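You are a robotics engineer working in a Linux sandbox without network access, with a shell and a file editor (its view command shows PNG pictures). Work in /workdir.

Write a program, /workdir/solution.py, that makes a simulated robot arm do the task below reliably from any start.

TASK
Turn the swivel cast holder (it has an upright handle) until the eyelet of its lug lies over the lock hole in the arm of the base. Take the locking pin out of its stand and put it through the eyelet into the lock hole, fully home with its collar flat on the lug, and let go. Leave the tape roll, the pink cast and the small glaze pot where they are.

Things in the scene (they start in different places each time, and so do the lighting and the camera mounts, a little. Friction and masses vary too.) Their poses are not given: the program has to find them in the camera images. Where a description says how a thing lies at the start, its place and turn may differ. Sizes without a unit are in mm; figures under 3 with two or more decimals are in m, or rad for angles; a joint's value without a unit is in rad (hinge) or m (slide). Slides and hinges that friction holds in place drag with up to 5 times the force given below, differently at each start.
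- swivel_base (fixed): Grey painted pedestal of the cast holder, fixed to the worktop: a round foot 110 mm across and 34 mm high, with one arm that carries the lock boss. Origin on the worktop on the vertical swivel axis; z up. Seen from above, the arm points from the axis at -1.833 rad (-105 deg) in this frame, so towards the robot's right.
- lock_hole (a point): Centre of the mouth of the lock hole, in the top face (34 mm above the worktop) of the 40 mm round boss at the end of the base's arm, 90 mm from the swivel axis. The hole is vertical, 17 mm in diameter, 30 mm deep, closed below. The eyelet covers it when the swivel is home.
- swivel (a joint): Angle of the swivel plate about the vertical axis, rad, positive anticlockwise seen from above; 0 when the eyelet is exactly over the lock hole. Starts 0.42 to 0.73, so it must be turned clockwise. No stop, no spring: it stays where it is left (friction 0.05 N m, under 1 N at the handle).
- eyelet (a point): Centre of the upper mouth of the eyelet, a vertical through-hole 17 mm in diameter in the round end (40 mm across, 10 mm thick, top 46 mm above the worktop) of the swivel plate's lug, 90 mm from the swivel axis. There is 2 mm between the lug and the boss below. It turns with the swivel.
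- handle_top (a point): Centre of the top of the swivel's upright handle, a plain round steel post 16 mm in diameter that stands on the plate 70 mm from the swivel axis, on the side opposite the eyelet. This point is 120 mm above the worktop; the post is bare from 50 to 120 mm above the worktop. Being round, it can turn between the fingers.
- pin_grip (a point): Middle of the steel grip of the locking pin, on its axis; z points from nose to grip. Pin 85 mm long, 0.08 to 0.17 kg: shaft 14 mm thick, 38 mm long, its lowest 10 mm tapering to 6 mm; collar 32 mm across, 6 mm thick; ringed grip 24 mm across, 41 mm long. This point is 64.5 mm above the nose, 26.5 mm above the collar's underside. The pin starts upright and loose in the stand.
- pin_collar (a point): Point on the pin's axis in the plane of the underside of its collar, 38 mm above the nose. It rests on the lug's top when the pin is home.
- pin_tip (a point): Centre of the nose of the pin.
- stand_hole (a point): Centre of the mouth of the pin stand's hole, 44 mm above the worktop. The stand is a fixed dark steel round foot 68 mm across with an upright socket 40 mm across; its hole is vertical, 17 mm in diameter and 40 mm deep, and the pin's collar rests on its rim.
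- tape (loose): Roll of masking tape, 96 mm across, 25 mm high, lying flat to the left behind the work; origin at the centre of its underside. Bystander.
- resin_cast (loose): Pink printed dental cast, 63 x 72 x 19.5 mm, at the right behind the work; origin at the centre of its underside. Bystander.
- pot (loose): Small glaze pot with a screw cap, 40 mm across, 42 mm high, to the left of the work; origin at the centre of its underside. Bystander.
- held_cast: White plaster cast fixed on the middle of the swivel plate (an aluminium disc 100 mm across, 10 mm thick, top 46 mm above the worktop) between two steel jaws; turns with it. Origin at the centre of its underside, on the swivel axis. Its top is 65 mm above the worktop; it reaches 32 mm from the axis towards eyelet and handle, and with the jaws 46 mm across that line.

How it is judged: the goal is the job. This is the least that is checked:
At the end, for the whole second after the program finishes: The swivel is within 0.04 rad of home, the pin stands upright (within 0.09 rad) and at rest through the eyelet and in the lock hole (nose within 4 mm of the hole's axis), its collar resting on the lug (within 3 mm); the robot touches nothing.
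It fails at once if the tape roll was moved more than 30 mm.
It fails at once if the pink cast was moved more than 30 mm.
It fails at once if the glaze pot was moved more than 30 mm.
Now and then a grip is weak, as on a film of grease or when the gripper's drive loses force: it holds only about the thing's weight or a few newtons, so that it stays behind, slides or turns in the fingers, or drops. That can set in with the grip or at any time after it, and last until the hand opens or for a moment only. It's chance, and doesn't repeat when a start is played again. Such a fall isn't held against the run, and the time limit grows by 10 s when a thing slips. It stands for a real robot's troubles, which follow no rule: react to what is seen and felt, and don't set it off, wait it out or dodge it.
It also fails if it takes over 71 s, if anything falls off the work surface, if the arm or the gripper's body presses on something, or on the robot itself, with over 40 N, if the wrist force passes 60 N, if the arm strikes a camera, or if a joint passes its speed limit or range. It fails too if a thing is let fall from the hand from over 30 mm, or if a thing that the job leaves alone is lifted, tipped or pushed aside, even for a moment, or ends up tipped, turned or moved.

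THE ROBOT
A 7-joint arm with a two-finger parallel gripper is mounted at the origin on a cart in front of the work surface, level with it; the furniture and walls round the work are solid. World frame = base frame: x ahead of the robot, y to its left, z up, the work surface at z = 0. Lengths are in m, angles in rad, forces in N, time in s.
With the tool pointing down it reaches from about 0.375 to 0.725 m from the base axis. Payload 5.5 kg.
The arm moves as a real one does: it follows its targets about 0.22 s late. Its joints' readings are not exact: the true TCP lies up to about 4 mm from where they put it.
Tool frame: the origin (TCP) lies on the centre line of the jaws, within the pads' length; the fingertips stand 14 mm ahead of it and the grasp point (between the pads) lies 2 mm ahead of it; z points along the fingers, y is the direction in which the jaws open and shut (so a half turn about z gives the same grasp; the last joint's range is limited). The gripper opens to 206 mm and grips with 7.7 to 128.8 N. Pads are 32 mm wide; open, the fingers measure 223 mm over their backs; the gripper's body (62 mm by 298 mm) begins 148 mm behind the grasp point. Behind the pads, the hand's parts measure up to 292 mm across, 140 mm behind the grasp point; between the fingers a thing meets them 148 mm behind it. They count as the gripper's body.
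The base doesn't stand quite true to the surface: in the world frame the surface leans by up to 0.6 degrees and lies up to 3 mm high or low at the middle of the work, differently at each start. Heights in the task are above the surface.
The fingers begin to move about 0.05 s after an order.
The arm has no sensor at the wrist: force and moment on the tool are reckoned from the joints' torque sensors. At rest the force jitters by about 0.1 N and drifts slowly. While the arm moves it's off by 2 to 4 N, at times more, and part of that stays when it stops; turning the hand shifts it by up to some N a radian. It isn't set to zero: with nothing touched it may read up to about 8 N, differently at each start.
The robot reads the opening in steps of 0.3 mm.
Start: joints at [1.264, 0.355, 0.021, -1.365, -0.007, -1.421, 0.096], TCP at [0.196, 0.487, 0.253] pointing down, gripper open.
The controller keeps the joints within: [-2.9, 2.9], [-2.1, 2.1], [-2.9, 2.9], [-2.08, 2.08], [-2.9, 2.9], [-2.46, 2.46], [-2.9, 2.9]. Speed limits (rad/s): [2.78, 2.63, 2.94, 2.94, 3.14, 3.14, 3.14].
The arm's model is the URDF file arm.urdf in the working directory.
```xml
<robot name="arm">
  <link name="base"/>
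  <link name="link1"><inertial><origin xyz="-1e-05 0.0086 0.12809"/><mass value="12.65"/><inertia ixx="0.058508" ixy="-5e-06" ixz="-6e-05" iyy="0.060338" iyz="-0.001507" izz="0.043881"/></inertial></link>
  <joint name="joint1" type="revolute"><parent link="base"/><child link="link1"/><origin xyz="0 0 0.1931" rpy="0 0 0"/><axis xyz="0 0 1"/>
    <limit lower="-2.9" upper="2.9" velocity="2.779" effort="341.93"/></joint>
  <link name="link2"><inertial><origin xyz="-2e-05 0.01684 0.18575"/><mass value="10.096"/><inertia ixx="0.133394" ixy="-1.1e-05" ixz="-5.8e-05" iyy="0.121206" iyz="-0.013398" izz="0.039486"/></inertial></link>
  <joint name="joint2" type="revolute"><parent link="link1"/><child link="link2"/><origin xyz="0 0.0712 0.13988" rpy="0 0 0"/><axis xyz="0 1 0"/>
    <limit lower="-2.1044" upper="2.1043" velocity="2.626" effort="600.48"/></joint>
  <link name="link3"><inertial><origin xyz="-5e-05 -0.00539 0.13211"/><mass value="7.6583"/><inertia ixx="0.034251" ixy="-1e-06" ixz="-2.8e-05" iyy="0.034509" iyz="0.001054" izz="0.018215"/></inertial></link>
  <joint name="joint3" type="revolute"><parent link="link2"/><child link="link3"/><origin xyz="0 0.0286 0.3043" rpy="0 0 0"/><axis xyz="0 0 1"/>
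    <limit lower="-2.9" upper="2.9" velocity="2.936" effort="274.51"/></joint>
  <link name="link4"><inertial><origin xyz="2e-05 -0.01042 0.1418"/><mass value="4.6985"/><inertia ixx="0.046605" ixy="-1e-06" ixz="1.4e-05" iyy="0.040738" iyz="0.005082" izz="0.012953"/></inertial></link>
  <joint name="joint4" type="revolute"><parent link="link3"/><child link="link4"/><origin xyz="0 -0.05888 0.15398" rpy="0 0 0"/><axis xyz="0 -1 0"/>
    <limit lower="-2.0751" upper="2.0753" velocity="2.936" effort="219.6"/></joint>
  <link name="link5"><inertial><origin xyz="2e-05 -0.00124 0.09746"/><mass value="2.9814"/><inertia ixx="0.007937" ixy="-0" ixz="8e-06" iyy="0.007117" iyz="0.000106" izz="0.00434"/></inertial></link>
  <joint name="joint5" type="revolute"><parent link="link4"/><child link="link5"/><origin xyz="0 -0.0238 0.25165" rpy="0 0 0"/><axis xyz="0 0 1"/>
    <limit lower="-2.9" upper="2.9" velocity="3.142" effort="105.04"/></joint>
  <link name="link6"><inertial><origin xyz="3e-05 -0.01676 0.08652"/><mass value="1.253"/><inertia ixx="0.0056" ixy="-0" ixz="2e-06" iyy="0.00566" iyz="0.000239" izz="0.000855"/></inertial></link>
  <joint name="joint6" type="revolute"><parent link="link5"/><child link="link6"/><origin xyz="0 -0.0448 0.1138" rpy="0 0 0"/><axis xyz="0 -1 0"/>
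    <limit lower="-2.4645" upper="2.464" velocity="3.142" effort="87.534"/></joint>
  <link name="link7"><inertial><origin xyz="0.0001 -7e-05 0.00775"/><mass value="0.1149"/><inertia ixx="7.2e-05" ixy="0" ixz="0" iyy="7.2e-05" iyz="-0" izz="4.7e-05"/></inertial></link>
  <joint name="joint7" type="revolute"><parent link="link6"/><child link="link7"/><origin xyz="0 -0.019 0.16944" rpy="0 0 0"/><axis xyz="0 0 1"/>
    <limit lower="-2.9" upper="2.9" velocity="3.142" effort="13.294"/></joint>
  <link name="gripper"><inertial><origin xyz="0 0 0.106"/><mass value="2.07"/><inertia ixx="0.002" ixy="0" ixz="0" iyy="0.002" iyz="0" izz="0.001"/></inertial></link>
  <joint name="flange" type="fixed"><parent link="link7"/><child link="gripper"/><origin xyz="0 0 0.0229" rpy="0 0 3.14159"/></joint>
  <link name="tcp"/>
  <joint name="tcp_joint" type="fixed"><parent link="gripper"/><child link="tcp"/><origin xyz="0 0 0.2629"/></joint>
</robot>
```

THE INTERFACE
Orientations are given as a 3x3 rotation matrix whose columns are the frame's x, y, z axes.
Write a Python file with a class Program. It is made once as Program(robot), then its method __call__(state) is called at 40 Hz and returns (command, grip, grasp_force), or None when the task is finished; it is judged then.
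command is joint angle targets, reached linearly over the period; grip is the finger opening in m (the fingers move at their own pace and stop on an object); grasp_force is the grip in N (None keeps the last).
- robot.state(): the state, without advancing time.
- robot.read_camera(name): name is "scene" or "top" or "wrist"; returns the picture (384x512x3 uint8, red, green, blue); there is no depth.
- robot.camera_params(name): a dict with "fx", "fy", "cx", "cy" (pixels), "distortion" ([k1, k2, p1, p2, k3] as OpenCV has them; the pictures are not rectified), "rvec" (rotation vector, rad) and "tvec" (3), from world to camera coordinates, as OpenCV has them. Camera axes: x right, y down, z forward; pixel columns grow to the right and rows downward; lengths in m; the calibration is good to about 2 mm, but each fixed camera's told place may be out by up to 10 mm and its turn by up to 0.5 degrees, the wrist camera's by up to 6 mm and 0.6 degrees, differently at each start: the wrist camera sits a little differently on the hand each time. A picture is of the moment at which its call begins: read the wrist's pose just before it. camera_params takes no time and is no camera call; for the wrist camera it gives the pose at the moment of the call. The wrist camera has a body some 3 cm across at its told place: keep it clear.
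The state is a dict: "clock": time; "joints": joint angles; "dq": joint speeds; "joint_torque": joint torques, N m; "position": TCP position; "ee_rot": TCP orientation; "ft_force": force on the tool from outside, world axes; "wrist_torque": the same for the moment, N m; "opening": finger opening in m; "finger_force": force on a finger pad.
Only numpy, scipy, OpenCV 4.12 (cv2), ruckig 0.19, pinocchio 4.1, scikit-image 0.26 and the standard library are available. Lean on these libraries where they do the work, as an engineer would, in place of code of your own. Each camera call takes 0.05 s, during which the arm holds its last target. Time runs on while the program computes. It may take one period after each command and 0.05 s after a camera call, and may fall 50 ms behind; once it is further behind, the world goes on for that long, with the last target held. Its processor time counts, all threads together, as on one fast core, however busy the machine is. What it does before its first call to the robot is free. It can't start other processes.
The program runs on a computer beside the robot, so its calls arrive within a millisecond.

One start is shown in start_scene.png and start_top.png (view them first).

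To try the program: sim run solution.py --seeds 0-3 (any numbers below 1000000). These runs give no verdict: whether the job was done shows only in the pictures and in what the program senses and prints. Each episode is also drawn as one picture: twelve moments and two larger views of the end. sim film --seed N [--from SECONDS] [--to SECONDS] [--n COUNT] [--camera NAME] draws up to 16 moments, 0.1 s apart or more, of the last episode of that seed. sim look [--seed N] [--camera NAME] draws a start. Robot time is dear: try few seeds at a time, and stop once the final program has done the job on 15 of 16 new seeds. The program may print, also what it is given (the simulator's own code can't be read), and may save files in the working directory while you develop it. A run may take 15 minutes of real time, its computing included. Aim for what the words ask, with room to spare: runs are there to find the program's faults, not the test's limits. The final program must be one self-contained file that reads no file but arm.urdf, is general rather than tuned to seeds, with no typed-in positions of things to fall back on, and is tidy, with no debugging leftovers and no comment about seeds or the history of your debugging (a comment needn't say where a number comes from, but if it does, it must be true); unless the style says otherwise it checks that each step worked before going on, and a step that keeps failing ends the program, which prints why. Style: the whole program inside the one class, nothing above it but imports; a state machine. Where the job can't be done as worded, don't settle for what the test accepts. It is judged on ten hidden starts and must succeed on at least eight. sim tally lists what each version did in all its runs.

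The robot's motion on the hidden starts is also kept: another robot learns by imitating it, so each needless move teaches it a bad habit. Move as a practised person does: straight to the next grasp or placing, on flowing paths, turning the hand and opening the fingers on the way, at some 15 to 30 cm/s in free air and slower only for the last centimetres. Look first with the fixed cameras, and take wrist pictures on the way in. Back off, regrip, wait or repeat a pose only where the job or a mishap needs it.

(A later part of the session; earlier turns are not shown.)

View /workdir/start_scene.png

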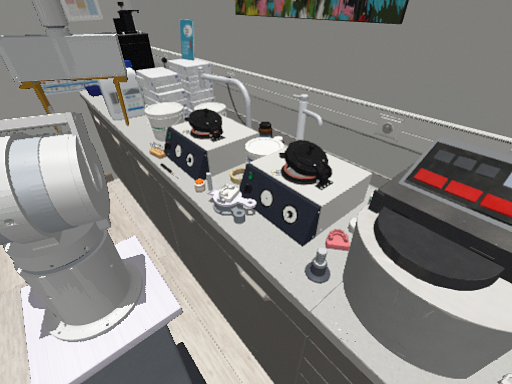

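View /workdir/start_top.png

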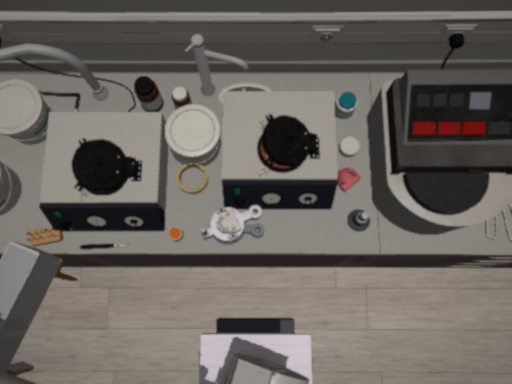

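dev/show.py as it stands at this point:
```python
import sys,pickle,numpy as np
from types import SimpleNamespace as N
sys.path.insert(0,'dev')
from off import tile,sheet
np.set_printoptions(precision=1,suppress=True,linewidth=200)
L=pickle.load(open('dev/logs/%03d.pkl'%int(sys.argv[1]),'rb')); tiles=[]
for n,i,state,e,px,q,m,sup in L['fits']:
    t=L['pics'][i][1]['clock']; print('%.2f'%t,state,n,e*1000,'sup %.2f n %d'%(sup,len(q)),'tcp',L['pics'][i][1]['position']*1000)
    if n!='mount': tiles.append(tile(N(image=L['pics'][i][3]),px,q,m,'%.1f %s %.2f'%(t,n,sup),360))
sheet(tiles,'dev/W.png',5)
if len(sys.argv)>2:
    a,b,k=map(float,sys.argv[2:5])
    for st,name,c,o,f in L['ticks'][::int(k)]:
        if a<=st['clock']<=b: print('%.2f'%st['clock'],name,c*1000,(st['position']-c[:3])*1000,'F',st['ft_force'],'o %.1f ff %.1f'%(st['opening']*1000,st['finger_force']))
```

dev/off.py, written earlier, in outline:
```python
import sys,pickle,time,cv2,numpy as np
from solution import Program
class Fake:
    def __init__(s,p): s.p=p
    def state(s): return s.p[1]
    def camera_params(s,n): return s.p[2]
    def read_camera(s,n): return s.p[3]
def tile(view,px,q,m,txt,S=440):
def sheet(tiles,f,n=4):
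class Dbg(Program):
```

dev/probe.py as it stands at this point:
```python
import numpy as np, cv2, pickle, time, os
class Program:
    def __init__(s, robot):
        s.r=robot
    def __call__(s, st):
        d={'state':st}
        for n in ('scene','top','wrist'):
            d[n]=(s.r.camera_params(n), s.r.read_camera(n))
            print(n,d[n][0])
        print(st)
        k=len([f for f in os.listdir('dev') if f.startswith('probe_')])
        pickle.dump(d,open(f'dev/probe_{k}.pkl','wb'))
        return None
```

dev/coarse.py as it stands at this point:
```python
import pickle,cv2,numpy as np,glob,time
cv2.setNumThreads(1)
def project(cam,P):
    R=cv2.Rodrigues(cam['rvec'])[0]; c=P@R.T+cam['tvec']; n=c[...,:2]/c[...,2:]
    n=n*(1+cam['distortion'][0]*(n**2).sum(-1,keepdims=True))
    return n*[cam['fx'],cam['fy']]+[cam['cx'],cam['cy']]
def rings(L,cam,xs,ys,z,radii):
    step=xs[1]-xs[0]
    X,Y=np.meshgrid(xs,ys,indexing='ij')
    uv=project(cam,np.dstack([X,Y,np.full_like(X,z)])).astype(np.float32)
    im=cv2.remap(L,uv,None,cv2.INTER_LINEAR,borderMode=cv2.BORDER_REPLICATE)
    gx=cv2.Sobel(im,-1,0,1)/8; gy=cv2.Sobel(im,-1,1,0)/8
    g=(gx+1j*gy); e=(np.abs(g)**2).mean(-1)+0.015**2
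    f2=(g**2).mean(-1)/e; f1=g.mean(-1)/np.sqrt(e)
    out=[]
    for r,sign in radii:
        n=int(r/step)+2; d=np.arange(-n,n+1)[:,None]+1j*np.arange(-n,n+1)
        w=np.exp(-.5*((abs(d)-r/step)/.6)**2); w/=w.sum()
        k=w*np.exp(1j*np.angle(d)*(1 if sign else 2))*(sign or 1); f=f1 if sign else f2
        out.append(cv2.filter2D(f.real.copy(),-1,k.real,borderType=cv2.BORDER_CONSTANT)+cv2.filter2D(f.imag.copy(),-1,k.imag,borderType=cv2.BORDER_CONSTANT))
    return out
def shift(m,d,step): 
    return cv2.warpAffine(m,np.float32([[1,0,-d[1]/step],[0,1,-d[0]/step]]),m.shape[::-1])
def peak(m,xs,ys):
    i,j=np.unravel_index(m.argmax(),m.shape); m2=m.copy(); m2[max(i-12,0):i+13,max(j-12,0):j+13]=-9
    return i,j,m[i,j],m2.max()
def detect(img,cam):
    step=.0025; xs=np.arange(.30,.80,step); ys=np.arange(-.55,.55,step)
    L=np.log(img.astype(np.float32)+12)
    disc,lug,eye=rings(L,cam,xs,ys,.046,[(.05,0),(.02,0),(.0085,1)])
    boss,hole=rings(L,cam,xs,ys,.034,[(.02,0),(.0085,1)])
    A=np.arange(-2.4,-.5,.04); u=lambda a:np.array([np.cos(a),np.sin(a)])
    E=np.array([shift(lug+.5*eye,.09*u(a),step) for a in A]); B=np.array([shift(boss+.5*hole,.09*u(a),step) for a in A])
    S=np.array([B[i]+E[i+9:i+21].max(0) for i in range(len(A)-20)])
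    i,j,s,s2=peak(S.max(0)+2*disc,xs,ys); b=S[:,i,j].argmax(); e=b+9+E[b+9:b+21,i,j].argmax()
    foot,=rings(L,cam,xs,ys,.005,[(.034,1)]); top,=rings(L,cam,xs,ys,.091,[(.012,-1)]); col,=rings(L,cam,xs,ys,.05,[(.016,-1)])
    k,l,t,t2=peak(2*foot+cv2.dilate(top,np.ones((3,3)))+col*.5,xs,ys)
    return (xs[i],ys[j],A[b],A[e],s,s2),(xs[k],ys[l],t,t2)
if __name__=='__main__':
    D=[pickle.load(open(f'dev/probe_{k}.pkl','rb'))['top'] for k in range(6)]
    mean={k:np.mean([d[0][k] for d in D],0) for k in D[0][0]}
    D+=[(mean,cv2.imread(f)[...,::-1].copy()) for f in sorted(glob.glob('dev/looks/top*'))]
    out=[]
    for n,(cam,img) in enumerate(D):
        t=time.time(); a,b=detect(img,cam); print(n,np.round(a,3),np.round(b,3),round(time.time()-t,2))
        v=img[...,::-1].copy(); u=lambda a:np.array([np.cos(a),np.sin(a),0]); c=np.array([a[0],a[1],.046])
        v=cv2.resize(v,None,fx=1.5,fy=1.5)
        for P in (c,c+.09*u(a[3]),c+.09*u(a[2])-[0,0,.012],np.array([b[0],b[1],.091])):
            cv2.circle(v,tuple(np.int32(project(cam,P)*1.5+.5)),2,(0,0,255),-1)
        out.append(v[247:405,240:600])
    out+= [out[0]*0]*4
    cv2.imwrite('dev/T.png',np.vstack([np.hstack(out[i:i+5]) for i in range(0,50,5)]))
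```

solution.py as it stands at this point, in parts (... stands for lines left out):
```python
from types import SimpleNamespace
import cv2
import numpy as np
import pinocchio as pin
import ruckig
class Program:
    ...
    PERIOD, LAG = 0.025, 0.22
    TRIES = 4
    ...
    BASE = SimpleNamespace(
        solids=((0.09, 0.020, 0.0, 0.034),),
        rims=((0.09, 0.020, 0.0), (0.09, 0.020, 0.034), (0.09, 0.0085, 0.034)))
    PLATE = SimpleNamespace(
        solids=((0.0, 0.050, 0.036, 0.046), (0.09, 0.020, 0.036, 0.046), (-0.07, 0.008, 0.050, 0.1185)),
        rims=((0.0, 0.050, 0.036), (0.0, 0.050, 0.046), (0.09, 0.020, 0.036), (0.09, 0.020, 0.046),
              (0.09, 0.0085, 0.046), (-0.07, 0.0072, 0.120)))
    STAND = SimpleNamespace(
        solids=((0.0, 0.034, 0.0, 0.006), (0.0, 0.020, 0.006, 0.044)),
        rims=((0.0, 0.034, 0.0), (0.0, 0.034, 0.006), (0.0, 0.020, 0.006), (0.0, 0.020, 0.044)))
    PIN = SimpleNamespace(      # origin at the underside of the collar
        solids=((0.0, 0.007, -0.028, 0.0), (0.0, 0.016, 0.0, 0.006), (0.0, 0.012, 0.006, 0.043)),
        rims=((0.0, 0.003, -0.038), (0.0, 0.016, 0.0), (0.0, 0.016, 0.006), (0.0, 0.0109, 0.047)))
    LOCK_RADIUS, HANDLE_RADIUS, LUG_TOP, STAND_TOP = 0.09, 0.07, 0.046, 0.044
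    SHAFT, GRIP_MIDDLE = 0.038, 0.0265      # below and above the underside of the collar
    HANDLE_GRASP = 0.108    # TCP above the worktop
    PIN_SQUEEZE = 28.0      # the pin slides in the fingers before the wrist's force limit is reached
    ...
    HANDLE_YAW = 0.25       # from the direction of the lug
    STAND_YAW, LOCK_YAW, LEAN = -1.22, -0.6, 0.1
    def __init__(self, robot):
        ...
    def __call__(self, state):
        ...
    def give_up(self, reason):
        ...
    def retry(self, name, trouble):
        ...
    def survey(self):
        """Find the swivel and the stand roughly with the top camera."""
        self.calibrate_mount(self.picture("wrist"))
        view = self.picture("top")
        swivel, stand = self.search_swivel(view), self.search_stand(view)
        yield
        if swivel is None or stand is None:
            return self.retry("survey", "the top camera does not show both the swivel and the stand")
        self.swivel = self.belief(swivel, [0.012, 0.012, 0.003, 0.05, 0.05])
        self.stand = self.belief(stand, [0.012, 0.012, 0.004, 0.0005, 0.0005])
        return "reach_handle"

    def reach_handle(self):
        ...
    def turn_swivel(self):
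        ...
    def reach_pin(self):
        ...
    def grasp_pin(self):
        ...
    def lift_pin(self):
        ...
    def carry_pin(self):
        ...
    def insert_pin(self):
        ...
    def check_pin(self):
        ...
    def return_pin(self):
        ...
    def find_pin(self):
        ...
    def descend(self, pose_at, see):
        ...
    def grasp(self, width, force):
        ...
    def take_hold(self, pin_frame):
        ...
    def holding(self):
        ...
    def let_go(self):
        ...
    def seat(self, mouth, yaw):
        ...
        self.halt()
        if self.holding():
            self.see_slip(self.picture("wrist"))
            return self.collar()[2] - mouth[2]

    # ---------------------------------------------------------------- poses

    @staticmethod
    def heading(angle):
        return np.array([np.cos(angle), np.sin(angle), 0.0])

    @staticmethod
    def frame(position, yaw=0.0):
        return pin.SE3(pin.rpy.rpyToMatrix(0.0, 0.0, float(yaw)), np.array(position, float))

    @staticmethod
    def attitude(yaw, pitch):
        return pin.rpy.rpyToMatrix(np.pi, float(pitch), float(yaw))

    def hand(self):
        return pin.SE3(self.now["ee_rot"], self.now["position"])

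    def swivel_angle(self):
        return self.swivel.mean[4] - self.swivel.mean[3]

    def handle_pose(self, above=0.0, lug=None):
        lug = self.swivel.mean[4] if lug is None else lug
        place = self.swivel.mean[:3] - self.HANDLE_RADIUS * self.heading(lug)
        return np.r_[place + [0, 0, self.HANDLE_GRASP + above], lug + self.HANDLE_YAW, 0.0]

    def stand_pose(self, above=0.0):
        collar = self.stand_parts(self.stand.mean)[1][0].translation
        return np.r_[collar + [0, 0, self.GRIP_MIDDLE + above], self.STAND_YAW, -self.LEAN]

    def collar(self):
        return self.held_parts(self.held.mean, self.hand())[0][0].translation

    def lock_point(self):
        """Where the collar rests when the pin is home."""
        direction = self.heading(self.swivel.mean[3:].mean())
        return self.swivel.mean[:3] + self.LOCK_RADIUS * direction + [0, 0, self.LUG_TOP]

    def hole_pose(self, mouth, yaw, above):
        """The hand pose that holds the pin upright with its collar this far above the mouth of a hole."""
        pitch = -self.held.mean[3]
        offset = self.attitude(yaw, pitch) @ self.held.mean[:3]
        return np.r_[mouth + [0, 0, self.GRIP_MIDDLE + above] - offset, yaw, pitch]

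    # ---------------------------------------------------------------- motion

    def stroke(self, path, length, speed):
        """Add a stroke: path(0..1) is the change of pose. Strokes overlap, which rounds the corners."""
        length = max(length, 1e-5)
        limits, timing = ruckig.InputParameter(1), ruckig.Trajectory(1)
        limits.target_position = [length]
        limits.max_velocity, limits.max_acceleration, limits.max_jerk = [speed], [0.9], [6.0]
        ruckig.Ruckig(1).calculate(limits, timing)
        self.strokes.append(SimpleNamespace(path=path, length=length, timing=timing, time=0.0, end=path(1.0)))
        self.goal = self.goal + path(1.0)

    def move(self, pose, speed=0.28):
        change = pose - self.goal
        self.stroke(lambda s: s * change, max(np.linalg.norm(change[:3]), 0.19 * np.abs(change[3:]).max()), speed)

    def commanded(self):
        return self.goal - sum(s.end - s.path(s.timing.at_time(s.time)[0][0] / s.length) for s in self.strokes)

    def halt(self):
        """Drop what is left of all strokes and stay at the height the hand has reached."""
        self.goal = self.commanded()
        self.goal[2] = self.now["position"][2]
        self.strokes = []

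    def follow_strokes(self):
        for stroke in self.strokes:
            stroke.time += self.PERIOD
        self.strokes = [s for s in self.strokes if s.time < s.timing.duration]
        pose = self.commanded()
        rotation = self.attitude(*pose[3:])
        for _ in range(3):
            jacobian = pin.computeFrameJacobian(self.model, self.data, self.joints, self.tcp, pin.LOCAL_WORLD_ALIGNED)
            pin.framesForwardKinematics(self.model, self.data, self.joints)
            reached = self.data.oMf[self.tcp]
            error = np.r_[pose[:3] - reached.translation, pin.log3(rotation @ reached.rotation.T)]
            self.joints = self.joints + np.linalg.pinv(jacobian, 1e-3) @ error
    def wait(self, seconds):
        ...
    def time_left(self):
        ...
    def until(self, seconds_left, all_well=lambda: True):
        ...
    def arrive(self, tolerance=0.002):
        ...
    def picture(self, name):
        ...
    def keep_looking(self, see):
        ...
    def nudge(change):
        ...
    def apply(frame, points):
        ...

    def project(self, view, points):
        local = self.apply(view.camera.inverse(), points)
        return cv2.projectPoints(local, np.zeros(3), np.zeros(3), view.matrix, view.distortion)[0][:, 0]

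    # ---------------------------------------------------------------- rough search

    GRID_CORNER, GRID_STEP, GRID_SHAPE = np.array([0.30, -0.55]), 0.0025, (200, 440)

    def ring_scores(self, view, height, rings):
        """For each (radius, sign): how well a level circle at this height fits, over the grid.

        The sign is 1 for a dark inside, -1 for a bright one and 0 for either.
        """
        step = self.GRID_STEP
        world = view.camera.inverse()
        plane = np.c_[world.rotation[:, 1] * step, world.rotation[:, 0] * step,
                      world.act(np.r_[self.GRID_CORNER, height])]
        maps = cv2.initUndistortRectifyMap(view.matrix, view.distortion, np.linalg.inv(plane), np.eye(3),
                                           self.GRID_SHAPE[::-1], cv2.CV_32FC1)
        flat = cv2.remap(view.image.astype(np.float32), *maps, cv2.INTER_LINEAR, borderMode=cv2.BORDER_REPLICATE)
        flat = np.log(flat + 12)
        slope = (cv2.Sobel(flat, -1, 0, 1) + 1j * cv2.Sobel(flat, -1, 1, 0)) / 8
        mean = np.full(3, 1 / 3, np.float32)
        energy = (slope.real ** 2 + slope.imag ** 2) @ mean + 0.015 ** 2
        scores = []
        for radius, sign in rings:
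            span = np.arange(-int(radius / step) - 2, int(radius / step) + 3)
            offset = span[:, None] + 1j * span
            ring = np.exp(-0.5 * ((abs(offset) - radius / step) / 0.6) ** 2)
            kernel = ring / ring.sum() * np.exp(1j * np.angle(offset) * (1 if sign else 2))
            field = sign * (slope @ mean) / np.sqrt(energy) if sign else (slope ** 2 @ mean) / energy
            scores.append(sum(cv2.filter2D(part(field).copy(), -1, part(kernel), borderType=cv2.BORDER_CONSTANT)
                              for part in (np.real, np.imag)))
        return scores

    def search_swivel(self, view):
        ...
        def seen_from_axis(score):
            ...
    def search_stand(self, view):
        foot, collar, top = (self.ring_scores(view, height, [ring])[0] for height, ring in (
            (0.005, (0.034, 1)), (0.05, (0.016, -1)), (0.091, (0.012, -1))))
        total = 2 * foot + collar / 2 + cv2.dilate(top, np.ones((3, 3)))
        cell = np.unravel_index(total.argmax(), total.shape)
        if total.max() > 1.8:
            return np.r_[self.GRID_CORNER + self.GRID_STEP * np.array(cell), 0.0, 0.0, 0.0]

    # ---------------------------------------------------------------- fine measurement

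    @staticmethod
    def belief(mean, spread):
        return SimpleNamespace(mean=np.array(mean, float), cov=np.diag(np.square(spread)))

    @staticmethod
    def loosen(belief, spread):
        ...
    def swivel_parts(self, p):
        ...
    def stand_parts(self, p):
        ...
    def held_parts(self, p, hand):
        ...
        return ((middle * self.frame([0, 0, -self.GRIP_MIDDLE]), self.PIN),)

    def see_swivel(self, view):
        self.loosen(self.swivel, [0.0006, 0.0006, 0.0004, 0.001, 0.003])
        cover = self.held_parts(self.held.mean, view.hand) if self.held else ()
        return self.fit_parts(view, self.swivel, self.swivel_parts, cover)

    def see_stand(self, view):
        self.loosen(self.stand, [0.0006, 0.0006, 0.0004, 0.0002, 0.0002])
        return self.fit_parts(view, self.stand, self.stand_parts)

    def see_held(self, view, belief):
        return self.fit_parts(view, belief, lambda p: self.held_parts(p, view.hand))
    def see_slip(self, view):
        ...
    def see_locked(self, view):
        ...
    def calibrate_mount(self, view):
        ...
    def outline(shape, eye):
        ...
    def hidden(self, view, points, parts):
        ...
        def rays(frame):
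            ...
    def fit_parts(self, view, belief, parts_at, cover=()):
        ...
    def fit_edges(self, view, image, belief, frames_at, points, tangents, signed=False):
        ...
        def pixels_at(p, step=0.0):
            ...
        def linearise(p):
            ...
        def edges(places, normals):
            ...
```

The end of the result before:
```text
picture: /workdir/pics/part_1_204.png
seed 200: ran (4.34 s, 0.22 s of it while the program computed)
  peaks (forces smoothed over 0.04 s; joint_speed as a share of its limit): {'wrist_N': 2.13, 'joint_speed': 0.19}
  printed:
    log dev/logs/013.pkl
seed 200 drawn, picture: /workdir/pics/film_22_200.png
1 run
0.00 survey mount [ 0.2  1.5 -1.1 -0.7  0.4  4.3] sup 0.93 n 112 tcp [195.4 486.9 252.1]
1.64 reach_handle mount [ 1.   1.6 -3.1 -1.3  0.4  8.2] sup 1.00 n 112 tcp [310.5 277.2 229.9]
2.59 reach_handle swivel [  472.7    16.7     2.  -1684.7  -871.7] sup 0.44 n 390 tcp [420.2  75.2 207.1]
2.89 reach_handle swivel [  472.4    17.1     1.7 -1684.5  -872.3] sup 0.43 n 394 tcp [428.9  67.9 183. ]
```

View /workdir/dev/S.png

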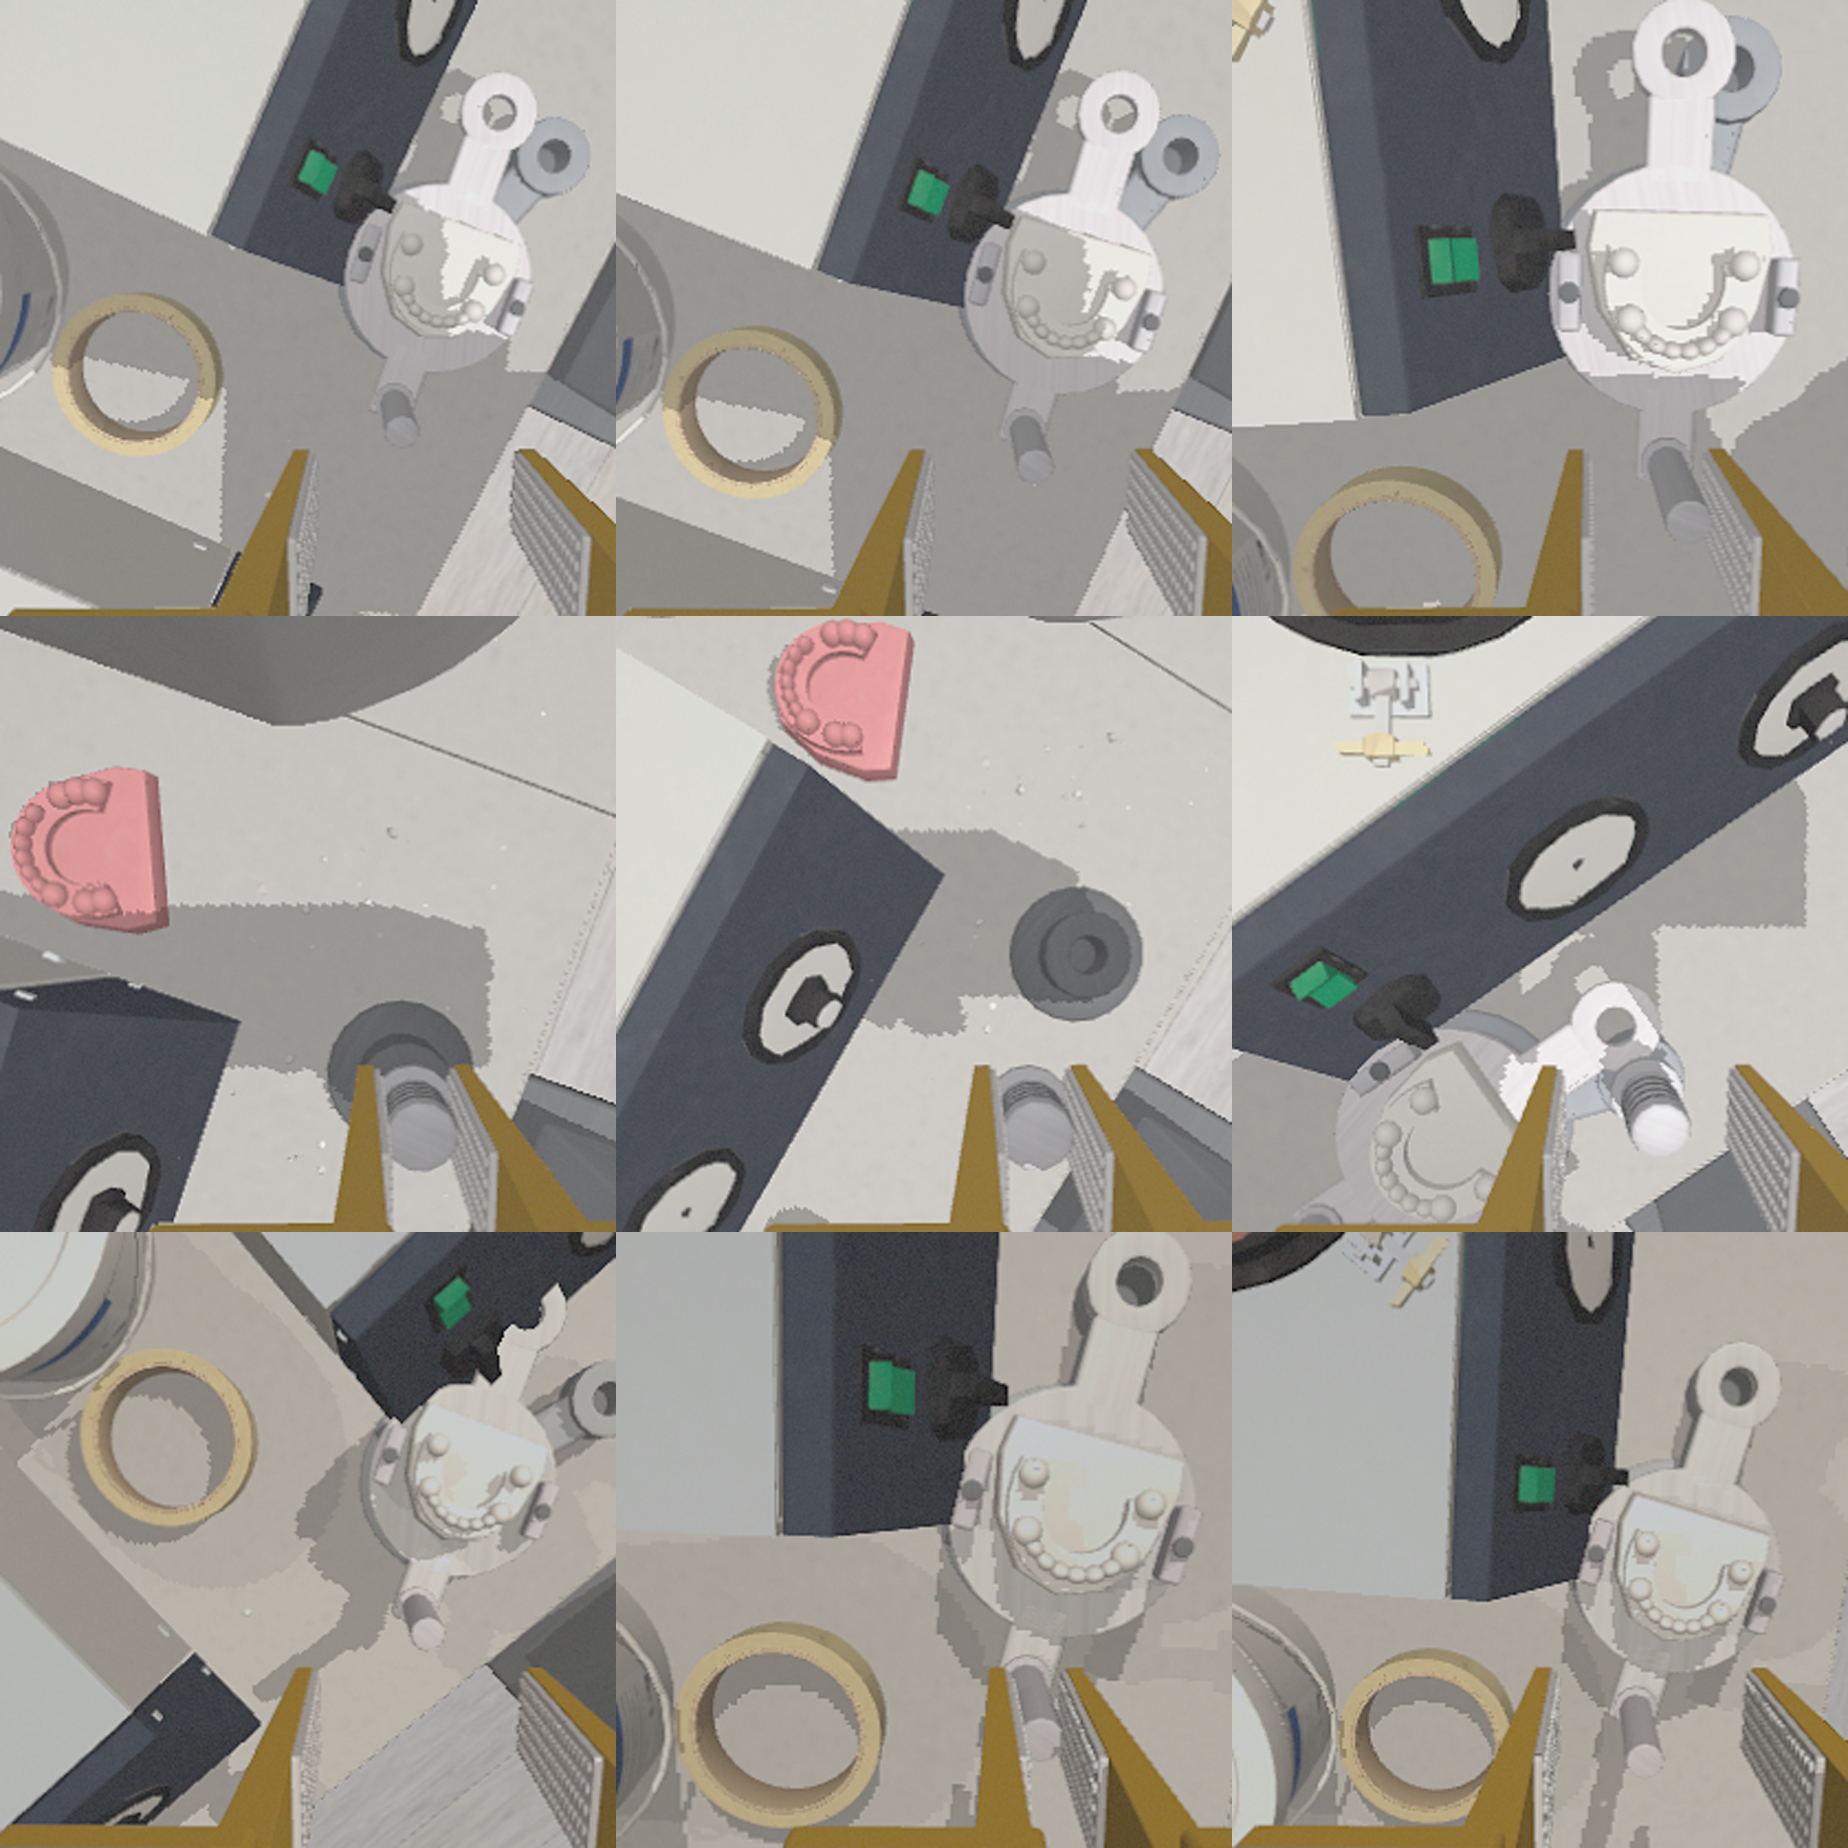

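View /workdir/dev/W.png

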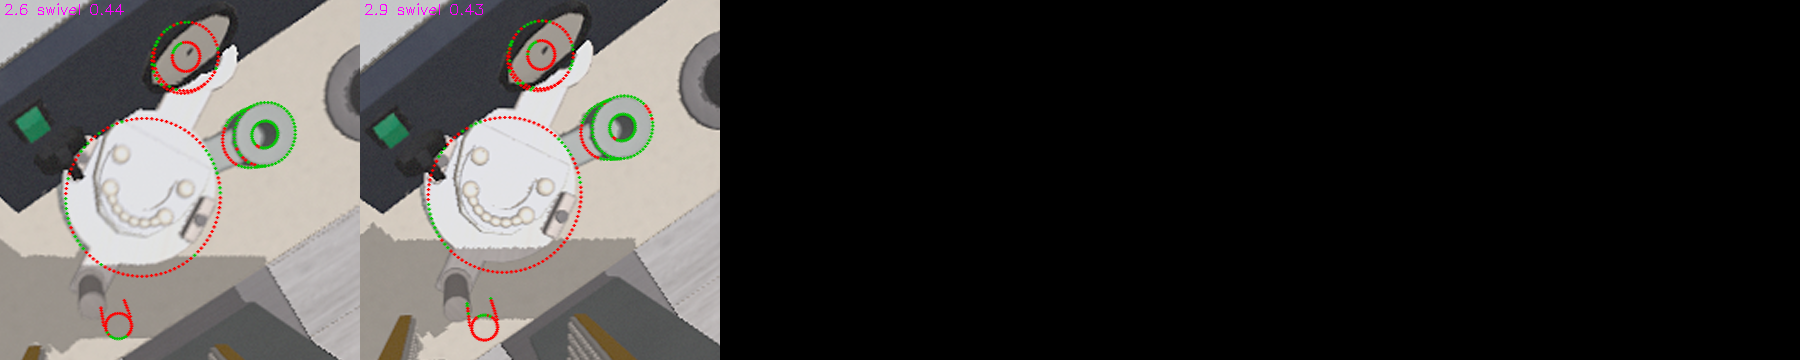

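```bash
cd /workdir; cat > dev/slowturn.py <<'E'
    def turn_swivel(self):
        self.squeeze=16
        arm, lug = self.swivel.mean[3:]
        start = self.handle_pose(lug=lug)
        self.stroke(lambda s: self.handle_pose(lug=lug + s * (arm - lug)) - start, abs(arm - lug) * self.HANDLE_RADIUS, speed=0.02)
        yield from self.until(0.0)
        yield from self.wait(.3)
        self.picture('wrist'); self.picture('scene')
        self.opening=.07
        yield from self.wait(.3)
E
python dev/mk.py dev/slowturn.py; sim run dev/run.py --seeds 204; python dev/show.py 14 3.6 7 3
```

```text
seed 204: ran (7.24 s, 0.24 s of it while the program computed)
  peaks (forces smoothed over 0.04 s; joint_speed as a share of its limit): {'wrist_N': 44.29, 'joint_speed': 0.26}
  printed:
    log dev/logs/014.pkl
seed 204 drawn, picture: /workdir/pics/film_23_204.png
1 run
0.00 survey mount [ 0.4 -0.5 -2.4  0.6  0.9  4.4] sup 1.00 n 112 tcp [195.4 486.9 252.1]
1.57 reach_handle mount [ 0.8 -0.4 -3.4  0.4  0.8  5.8] sup 1.00 n 112 tcp [321.2 321.8 232.8]
2.52 reach_handle swivel [  467.1    65.4    -1.6 -1896.9 -1467. ] sup 0.76 n 387 tcp [457.8 139.7 207.2]
2.87 reach_handle swivel [  467.     65.6    -1.4 -1895.7 -1467.5] sup 0.80 n 374 tcp [466.3 133.8 176.2]
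3.64 turn_swivel [  459.9   135.2   108.  -1219.3     0. ] [ 0.8 -0.1 -0. ] F [-0.6 -2.   5.2] o 15.5 ff 14.9
3.72 turn_swivel [  461.1   135.3   108.  -1236.7     0. ] [-0.4 -0.2 -0.1] F [-0.7 -0.8 11.1] o 15.8 ff 16.1
3.79 turn_swivel [  462.6   135.4   108.  -1258.1     0. ] [-1.9 -0.3 -0.1] F [-0.2 -2.2 11.1] o 15.8 ff 16.0
3.87 turn_swivel [  464.1   135.5   108.  -1279.6     0. ] [-3.4 -0.3 -0.2] F [ 0.6 -5.  27.3] o 15.8 ff 16.0
3.94 turn_swivel [  465.6   135.6   108.  -1301.      0. ] [-4.3 -0.2 -0.5] F [ -1.1 -11.1  28.8] o 15.8 ff 16.0
4.02 turn_swivel [  467.1   135.6   108.  -1322.4     0. ] [-4.  -0.  -0.6] F [ -1.4 -12.   24.8] o 15.8 ff 16.0
4.09 turn_swivel [  468.6   135.6   108.  -1343.8     0. ] [-4.1  0.1 -0.7] F [ -3.2 -11.7  26.2] o 15.8 ff 16.0
4.17 turn_swivel [  470.1   135.5   108.  -1365.3     0. ] [-4.2  0.2 -0.6] F [ -4.4 -11.   25.7] o 15.8 ff 16.0
4.24 turn_swivel [  471.6   135.4   108.  -1386.7     0. ] [-4.3  0.3 -0.7] F [ -5.6 -10.6  27.5] o 15.8 ff 16.0
4.32 turn_swivel [  473.1   135.3   108.  -1408.1     0. ] [-4.3  0.3 -0.7] F [ -4.6 -10.5  28.8] o 15.8 ff 16.0
4.39 turn_swivel [  474.5   135.2   108.  -1429.6     0. ] [-4.4  0.4 -0.7] F [ -5.  -10.7  27. ] o 15.8 ff 16.0
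4.47 turn_swivel [  476.   135.   108. -1451.     0.] [-4.4  0.5 -0.7] F [ -5.7 -10.7  28. ] o 15.8 ff 16.0
4.54 turn_swivel [  477.5   134.8   108.  -1472.4     0. ] [-4.6  0.7 -0.7] F [-10.1 -10.4  30.3] o 15.8 ff 16.0
4.62 turn_swivel [  479.    134.5   108.  -1493.8     0. ] [-5.9  0.9 -0.9] F [-13.   -8.4  28.1] o 15.8 ff 16.0
4.69 turn_swivel [  480.5   134.3   108.  -1515.3     0. ] [-7.3  1.2 -1.3] F [-16.4  -7.3  29.9] o 15.8 ff 16.0
4.77 turn_swivel [  481.9   134.    108.  -1536.7     0. ] [-8.6  1.5 -1.7] F [-21.1  -6.6  31. ] o 15.8 ff 16.0
4.84 turn_swivel [  483.4   133.6   108.  -1558.1     0. ] [-9.9  1.8 -2. ] F [-25.3  -5.7  29.8] o 15.8 ff 15.9
4.92 turn_swivel [  484.9   133.3   108.  -1579.6     0. ] [-11.2   2.1  -2.4] F [-29.7  -5.5  30.8] o 15.8 ff 15.9
4.99 turn_swivel [  486.3   132.9   108.  -1601.      0. ] [-12.4   2.4  -2.7] F [-32.4  -5.2  31.2] o 16.1 ff 15.9
5.07 turn_swivel [  487.7   132.4   108.  -1622.4     0. ] [-12.8   2.7  -2.8] F [-31.8  -4.3  30.5] o 18.2 ff 15.8
5.14 turn_swivel [  489.    132.    108.  -1641.9     0. ] [-12.6   2.9  -2.9] F [-32.2  -3.6  29.1] o 21.2 ff 15.8
5.22 turn_swivel [  489.3   131.9   108.  -1645.7     0. ] [-11.4   2.7  -2.9] F [-32.7  -3.8  28.5] o 24.2 ff 15.8
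5.29 turn_swivel [  489.3   131.9   108.  -1645.7     0. ] [-10.    2.4  -2.9] F [-33.7  -2.5  29.3] o 27.2 ff 15.8
5.37 turn_swivel [  489.3   131.9   108.  -1645.7     0. ] [-8.8  2.2 -2.9] F [-33.6  -2.6  29.6] o 29.6 ff 15.8
5.44 turn_swivel [  489.3   131.9   108.  -1645.7     0. ] [-8.2  2.  -2.9] F [-33.3  -1.5  30.3] o 30.8 ff 15.8
5.52 turn_swivel [  489.3   131.9   108.  -1645.7     0. ] [-8.1  2.  -2.9] F [-33.4  -1.9  30. ] o 31.1 ff 15.8
5.69 turn_swivel [  489.3   131.9   108.  -1645.7     0. ] [-8.2  1.9 -2.9] F [-33.7  -2.6  29.1] o 30.8 ff 15.8
5.77 turn_swivel [  489.3   131.9   108.  -1645.7     0. ] [-5.8  2.4 -2.7] F [-0.7 -0.9 -1.3] o 41.3 ff 0.0
5.84 turn_swivel [  489.3   131.9   108.  -1645.7     0. ] [-3.7  3.1 -2.2] F [-1.3  0.6 -2.9] o 58.6 ff 0.0
5.92 turn_swivel [  489.3   131.9   108.  -1645.7     0. ] [-2.4  2.8 -1.6] F [-0.7  1.5 -2.1] o 67.6 ff 0.0
```

```bash
cd /workdir; python - <<'E'
s=open('solution.py').read()
def sub(a,b,new):
    global s
    i=s.index(a); j=s.index(b,i) if b else len(s); s=s[:i]+new+s[j:]
sub("    GRID_CORNER,","    # ---------------------------------------------------------------- fine",'''    @staticmethod
    def grid(centre, half_size, step):
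        """A level search grid; its cells count x down and y across."""
        half = np.round(np.array(half_size) / step).astype(int)
        return SimpleNamespace(corner=np.r_[centre[:2] - half * step, centre[2]], step=step, shape=tuple(2 * half + 1))

    def flatten(self, view, grid, height):
        """The picture's log brightness on the grid, as if everything lay at this height."""
        world = view.camera.inverse()
        plane = np.c_[world.rotation[:, 1] * grid.step, world.rotation[:, 0] * grid.step,
                      world.act(grid.corner + [0, 0, height])]
        maps = cv2.initUndistortRectifyMap(view.matrix, view.distortion, np.linalg.inv(plane), np.eye(3),
                                           grid.shape[::-1], cv2.CV_32FC1)
        return np.log(cv2.remap(view.image.astype(np.float32), *maps, cv2.INTER_LINEAR,
                                borderMode=cv2.BORDER_REPLICATE) + 12)

    def ring_scores(self, view, grid, height, rings):
        """For each (radius, sign): how well, up to 1, a level circle at this height fits at each cell.

        The sign is 1 for a dark inside, -1 for a bright one and 0 for either.
        """
        flat = self.flatten(view, grid, height)
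        slope = (cv2.Sobel(flat, -1, 0, 1) + 1j * cv2.Sobel(flat, -1, 1, 0)) / 8
        mean = np.full(3, 1 / 3, np.float32)
        energy = (slope.real ** 2 + slope.imag ** 2) @ mean + 0.015 ** 2
        scores = []
        for radius, sign in rings:
            span = np.arange(-int(radius / grid.step) - 2, int(radius / grid.step) + 3)
            offset = span[:, None] + 1j * span
            ring = np.exp(-0.5 * ((abs(offset) - radius / grid.step) / 0.6) ** 2)
            kernel = ring / ring.sum() * np.exp(1j * np.angle(offset) * (1 if sign else 2))
            field = sign * (slope @ mean) / np.sqrt(energy) if sign else (slope ** 2 @ mean) / energy
            scores.append(sum(cv2.filter2D(part(field).copy(), -1, part(kernel), borderType=cv2.BORDER_CONSTANT)
                              for part in (np.real, np.imag)))
        return scores

    def search_swivel(self, view, grid, arm_range, turn_range):
        """The swivel's parameters that fit the picture best, or None if nothing fits well."""
        disc, lug, eyelet = self.ring_scores(view, grid, 0.046, [(0.05, 0), (0.02, 0), (0.0085, 1)])
        boss, hole = self.ring_scores(view, grid, 0.034, [(0.02, 0), (0.0085, 1)])
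        handle, = self.ring_scores(view, grid, 0.120, [(0.0075, 0)])
        pitch = 0.03
        arms = np.arange(*arm_range, pitch)
        turns = np.arange(*turn_range, pitch)
        lugs = arms[0] + turns[0] + pitch * np.arange(len(arms) + len(turns))

        def from_axis(score, radius, angle):
            x, y, _ = -radius / grid.step * self.heading(angle)
            return cv2.warpAffine(score, np.array([[1, 0, y], [0, 1, x]]), score.shape[::-1])

        plate = np.array([from_axis(lug + eyelet / 2, self.LOCK_RADIUS, a) + from_axis(handle, -self.HANDLE_RADIUS, a)
                          for a in lugs])
        total = np.array([2 * disc + from_axis(boss + hole / 2, self.LOCK_RADIUS, a) + plate[i:i + len(turns)].max(0)
                          for i, a in enumerate(arms)])
        i, row, column = np.unravel_index(total.argmax(), total.shape)
        turn = turns[plate[i:i + len(turns), row, column].argmax()]
        self.score = total.max()
        if total.max() > 1.8:
            return np.r_[grid.corner + [row * grid.step, column * grid.step, 0], arms[i], arms[i] + turn]

    def search_stand(self, view, grid):
        foot, collar, top = (self.ring_scores(view, grid, height, [ring])[0] for height, ring in (
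            (0.005, (0.034, 1)), (0.05, (0.016, -1)), (0.091, (0.012, -1))))
        total = 2 * foot + collar / 2 + cv2.dilate(top, np.ones((3, 3)))
        row, column = np.unravel_index(total.argmax(), total.shape)
        if total.max() > 1.8:
            return np.r_[grid.corner + [row * grid.step, column * grid.step, 0], 0.0, 0.0]

''')
s=s.replace("swivel, stand = self.search_swivel(view), self.search_stand(view)","""reach = self.grid(np.array([0.55, 0.0, 0.0]), (0.25, 0.55), 0.0025)
        swivel = self.search_swivel(view, reach, (-2.2, -1.45), (0.38, 0.78))
        stand = self.search_stand(view, reach)""")
s=s.replace("    def see_stand(",'''    def find_swivel(self, view):
        """Search the wrist picture for the swivel at any angle of its plate, then measure it."""
        arm, doubt = self.swivel.mean[3], 0.03 + 3 * np.sqrt(self.swivel.cov[3, 3])
        grid = self.grid(self.swivel.mean[:3], (0.13, 0.14), 0.002)
        found = self.search_swivel(view, grid, (arm - doubt, arm + doubt), (-0.21, 0.85))
        if found is None:
            return False
        if doubt > 0.06:
            self.swivel = self.belief(found, [0.002, 0.002, 0.003, 0.025, 0.0])
        self.swivel.mean[4] = found[4]
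        self.loosen(self.swivel, [0, 0, 0, 0, 0.03])
        return self.see_swivel(view)

    def see_stand(''')
open('solution.py','w').write(s)
E
cat > dev/test_search.py <<'E'
import sys,pickle,time,cv2,numpy as np,glob
sys.path.insert(0,'dev'); from off import Fake,tile,sheet
from solution import Program
np.set_printoptions(precision=0,suppress=True,linewidth=200)
for f in sorted(glob.glob('dev/logs/*.pkl')):
    L=pickle.load(open(f,'rb')); fk=Fake(L['pics'][1]); p=Program(fk); t=time.process_time()
    p.mount.mean=[x[3] for x in L['fits'] if x[0]=='mount'][-1]
    a=p.search_swivel(p.picture('top'),p.grid(np.array([.55,0,0]),(.25,.55),.0025),(-2.2,-1.45),(.38,.78)); print(f,a*1000,'%.2f'%p.score,'%.2fs'%(time.process_time()-t))
    p.swivel=p.belief(a,[.012,.012,.003,.05,.05])
    F=[x for x in L['fits'] if x[0]=='swivel']
    for i in [F[0][1]]+[x[1] for x in F if x[2]=='turn_swivel'][:1]+([len(L['pics'])-1] if len(F)>2 else []):
        fk.p=L['pics'][i]; v=p.picture('wrist'); t=time.process_time(); ok=p.find_swivel(v)
        print('     ',i,'score %.2f sup %.2f'%(p.score,ok),p.swivel.mean*1000,'angle %.3f'%p.swivel_angle(),'%d ms'%(1000*(time.process_time()-t)))
D=[pickle.load(open(f'dev/probe_{k}.pkl','rb')) for k in range(6)]
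mean={k:np.mean([d['top'][0][k] for d in D],0) for k in D[0]['top'][0]}
for f in sorted(glob.glob('dev/looks/top*')):
    fk.p=('top',D[0]['state'],mean,cv2.imread(f)[...,::-1].copy())
    a=p.search_swivel(p.picture('top'),p.grid(np.array([.55,0,0]),(.25,.55),.0025),(-2.2,-1.45),(.38,.78)); print(f[-7:-4],a*1000,'%.2f'%p.score,end=' | ')
E
OMP_NUM_THREADS=1 python dev/test_search.py
```

```text
dev/logs/000.pkl [  478.   -25.     0. -1840. -1250.] 3.51 0.34s
      3 score 3.13 sup 0.71 [  475.   -20.    -3. -1855. -1238.] angle 0.616 98 ms
      5 score 3.35 sup 0.56 [  474.   -20.    -4. -1853. -1856.] angle -0.002 84 ms
      15 score 2.50 sup 0.52 [  474.   -19.    -4. -1855. -1871.] angle -0.016 82 ms
dev/logs/001.pkl [  473.   -58.     0. -1780. -1010.] 2.73 0.24s
      3 score 2.86 sup 0.66 [  478.   -58.    -2. -1847. -1119.] angle 0.728 88 ms
      5 score 3.15 sup 0.60 [  477.   -58.    -2. -1845. -1846.] angle -0.001 73 ms
      15 score 2.40 sup 0.48 [  477.   -56.    -1. -1845. -1832.] angle 0.014 81 ms
dev/logs/002.pkl [  480.   -40.     0. -1900. -1430.] 3.98 0.17s
      3 score 3.79 sup 0.73 [  470.   -57.     1. -1900. -1430.] angle 0.470 87 ms
      5 score 3.24 sup 0.61 [  470.   -56.     2. -1899. -1882.] angle 0.017 75 ms
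      16 score 2.18 sup 0.65 [  470.   -55.     2. -1902. -1905.] angle -0.003 76 ms
dev/logs/003.pkl [  485.    95.     0. -1780. -1070.] 2.96 0.20s
      3 score 2.95 sup 0.74 [  478.    85.    -0. -1786. -1069.] angle 0.717 90 ms
      5 score 2.89 sup 0.56 [  476.    85.    -0. -1785. -1786.] angle -0.000 86 ms
      15 score 2.48 sup 0.55 [  476.    86.     0. -1786. -1787.] angle -0.001 81 ms
dev/logs/004.pkl [  452.   -42.     0. -1720. -1100.] 3.03 0.27s
      3 score 3.60 sup 0.77 [  458.   -38.     1. -1806. -1148.] angle 0.658 110 ms
      5 score 3.14 sup 0.60 [  457.   -37.     2. -1806. -1808.] angle -0.002 109 ms
      15 score 2.47 sup 0.66 [  457.   -37.     2. -1807. -1791.] angle 0.016 114 ms
dev/logs/005.pkl [  473.    92.     0. -1960. -1430.] 3.30 0.28s
      3 score 3.58 sup 0.74 [  461.    83.    -2. -1936. -1427.] angle 0.509 127 ms
      5 score 3.28 sup 0.65 [  460.    84.    -2. -1935. -1916.] angle 0.019 115 ms
      16 score 2.64 sup 0.72 [  460.    84.    -2. -1935. -1934.] angle 0.000 124 ms
dev/logs/006.pkl [  473.     7.     0. -1780. -1280.] 3.56 0.28s
      3 score 3.83 sup 0.79 [  462.     6.    -3. -1803. -1287.] angle 0.515 125 ms
      5 score 3.57 sup 0.63 [  461.     7.    -3. -1803. -1799.] angle 0.004 114 ms
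      14 score 2.20 sup 0.69 [  461.     8.    -3. -1804. -1804.] angle -0.000 117 ms
dev/logs/007.pkl [  473.    80.     0. -1780. -1160.] 3.09 0.29s
      3 score 3.18 sup 0.69 [  476.    61.     0. -1827. -1169.] angle 0.658 121 ms
      5 score 3.26 sup 0.62 [  474.    62.     0. -1826. -1788.] angle 0.038 114 ms
      14 score 1.93 sup 0.49 [  474.    63.     0. -1826. -1798.] angle 0.028 105 ms
dev/logs/008.pkl [  478.    62.     0. -1930. -1490.] 3.74 0.30s
      3 score 3.61 sup 0.83 [  467.    65.    -1. -1895. -1469.] angle 0.427 130 ms
      5 score 2.67 sup 0.70 [  467.    66.    -1. -1894. -1661.] angle 0.234 117 ms
      17 score 2.21 sup 0.49 [  467.    67.    -1. -1894. -1862.] angle 0.032 116 ms
dev/logs/009.pkl [  480.    30.     0. -1810. -1190.] 2.99 0.28s
      3 score 2.72 sup 0.70 [  478.    20.    -3. -1822. -1186.] angle 0.636 124 ms
      5 score 3.14 sup 0.63 [  477.    21.    -4. -1820. -1826.] angle -0.005 112 ms
      20 score 1.52 sup 0.00 [  477.    21.    -4. -1820. -1826.] angle -0.005 89 ms
dev/logs/010.pkl [  468.   -15.     0. -1720. -1100.] 3.61 0.51s
      3 score 3.83 sup 0.77 [  470.   -19.    -1. -1772. -1188.] angle 0.584 90 ms
      5 score 3.38 sup 0.64 [  469.   -18.    -1. -1772. -1779.] angle -0.007 97 ms
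      14 score 1.95 sup 0.64 [  469.   -17.    -1. -1773. -1780.] angle -0.007 92 ms
dev/logs/011.pkl [  470.     0.     0. -1840. -1190.] 3.51 0.21s
      3 score 3.63 sup 0.76 [  475.    -3.    -4. -1871. -1180.] angle 0.691 103 ms
      5 score 3.50 sup 0.61 [  474.    -2.    -4. -1870. -1874.] angle -0.004 92 ms
      14 score 1.98 sup 0.61 [  474.    -1.    -4. -1871. -1880.] angle -0.009 87 ms
dev/logs/012.pkl [  452.   -35.     0. -1810. -1340.] 3.66 0.21s
      3 score 3.82 sup 0.78 [  458.   -34.     2. -1818. -1358.] angle 0.460 93 ms
      5 score 3.24 sup 0.65 [  457.   -34.     2. -1817. -1817.] angle -0.000 99 ms
      14 score 2.13 sup 0.67 [  456.   -32.     2. -1817. -1815.] angle 0.002 100 ms
dev/logs/013.pkl [  473.    12.     0. -1690.  -920.] 3.06 0.26s
      3 score 3.10 sup 0.55 [  479.    16.    -6. -1756. -1757.] angle -0.001 142 ms
dev/logs/014.pkl [  478.    62.     0. -1930. -1490.] 3.74 0.29s
      3 score 3.63 sup 0.81 [  467.    65.    -1. -1896. -1469.] angle 0.427 142 ms
100 [  465.   -15.     0. -1870. -1340.] 3.68 | 101 [  470.     5.     0. -1810. -1280.] 3.51 | 102 [  485.    -8.     0. -1840. -1220.] 3.53 | 103 [  450.    22.     0. -1840. -1280.] 3.72 | 104 [  480.    50.     0. -1870. -1250.] 3.55 | 105 [  478.    88.     0. -1780. -1280.] 3.36 | 106 [  462.   -30.     0. -1810. -1040.] 2.89 | 107 [  465.    15.     0. -1900. -1310.] 3.88 | 108 [  483.    35.     0. -1960. -1490.] 4.05 | 109 [  450.    75.     0. -1900. -1310.] 3.95 | 110 [  465.    80.     0. -1900. -1400.] 3.55 | 111 [  445.   -42.     0. -1900. -1250.] 2.97 | 112 [  455.     5.     0. -1870. -1310.] 3.68 | 113 [  468.   -28.     0. -1870. -1310.] 3.48 | 114 [  470.   -35.     0. -1810. -1250.] 3.55 | 115 [  465.    35.     0. -1840. -1430.] 3.30 | 116 [  443.    35.     0. -1900. -1490.] 3.46 | 117 [  473.   -58.     0. -1900. -1460.] 3.89 | 118 [  458.   -28.     0. -1810. -1400.] 3.65 | 119 [  455.   112.     0. -1870. -1370.] 3.90 | 120 [  485.   -33.     0.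 -1720. -1130.] 3.16 | 121 [  460.     2.     0. -1660. -1040.] 3.53 | 122 [  483.   -18.     0. -1810. -1160.] 3.69 | 123 [  485.   -42.     0. -1900. -1430.] 3.89 | 124 [  460.    60.     0. -1870. -1310.] 3.40 | 125 [  483.    68.     0. -1750. -1130.] 3.64 | 126 [  470.    25.     0. -1810. -1250.] 4.02 | 127 [  465.   -33.     0. -1750. -1250.] 3.88 | 128 [  483.    10.     0. -1690. -1250.] 3.82 | 129 [  465.    20.     0. -1870. -1310.] 3.50 | 130 [  485.   -30.     0. -1720. -1070.] 3.68 | 131 [  490.    30.     0. -1990. -1520.] 3.53 | 132 [  480.    73.     0. -1750. -1040.] 3.05 | 133 [  465.    90.     0. -1750. -1040.] 2.97 | 134 [  462.    15.     0. -1900. -1400.] 3.58 | 135 [  478.    68.     0. -1900. -1340.] 3.37 | 136 [  462.   -38.     0. -1900. -1220.] 3.46 | 137 [  465.    95.     0. -1930. -1340.] 3.79 | 138 [  455.    70.     0. -1720. -1040.] 3.04 | 139 [  445.   -30.     0. -1870. -1280.] 3.35 |
```

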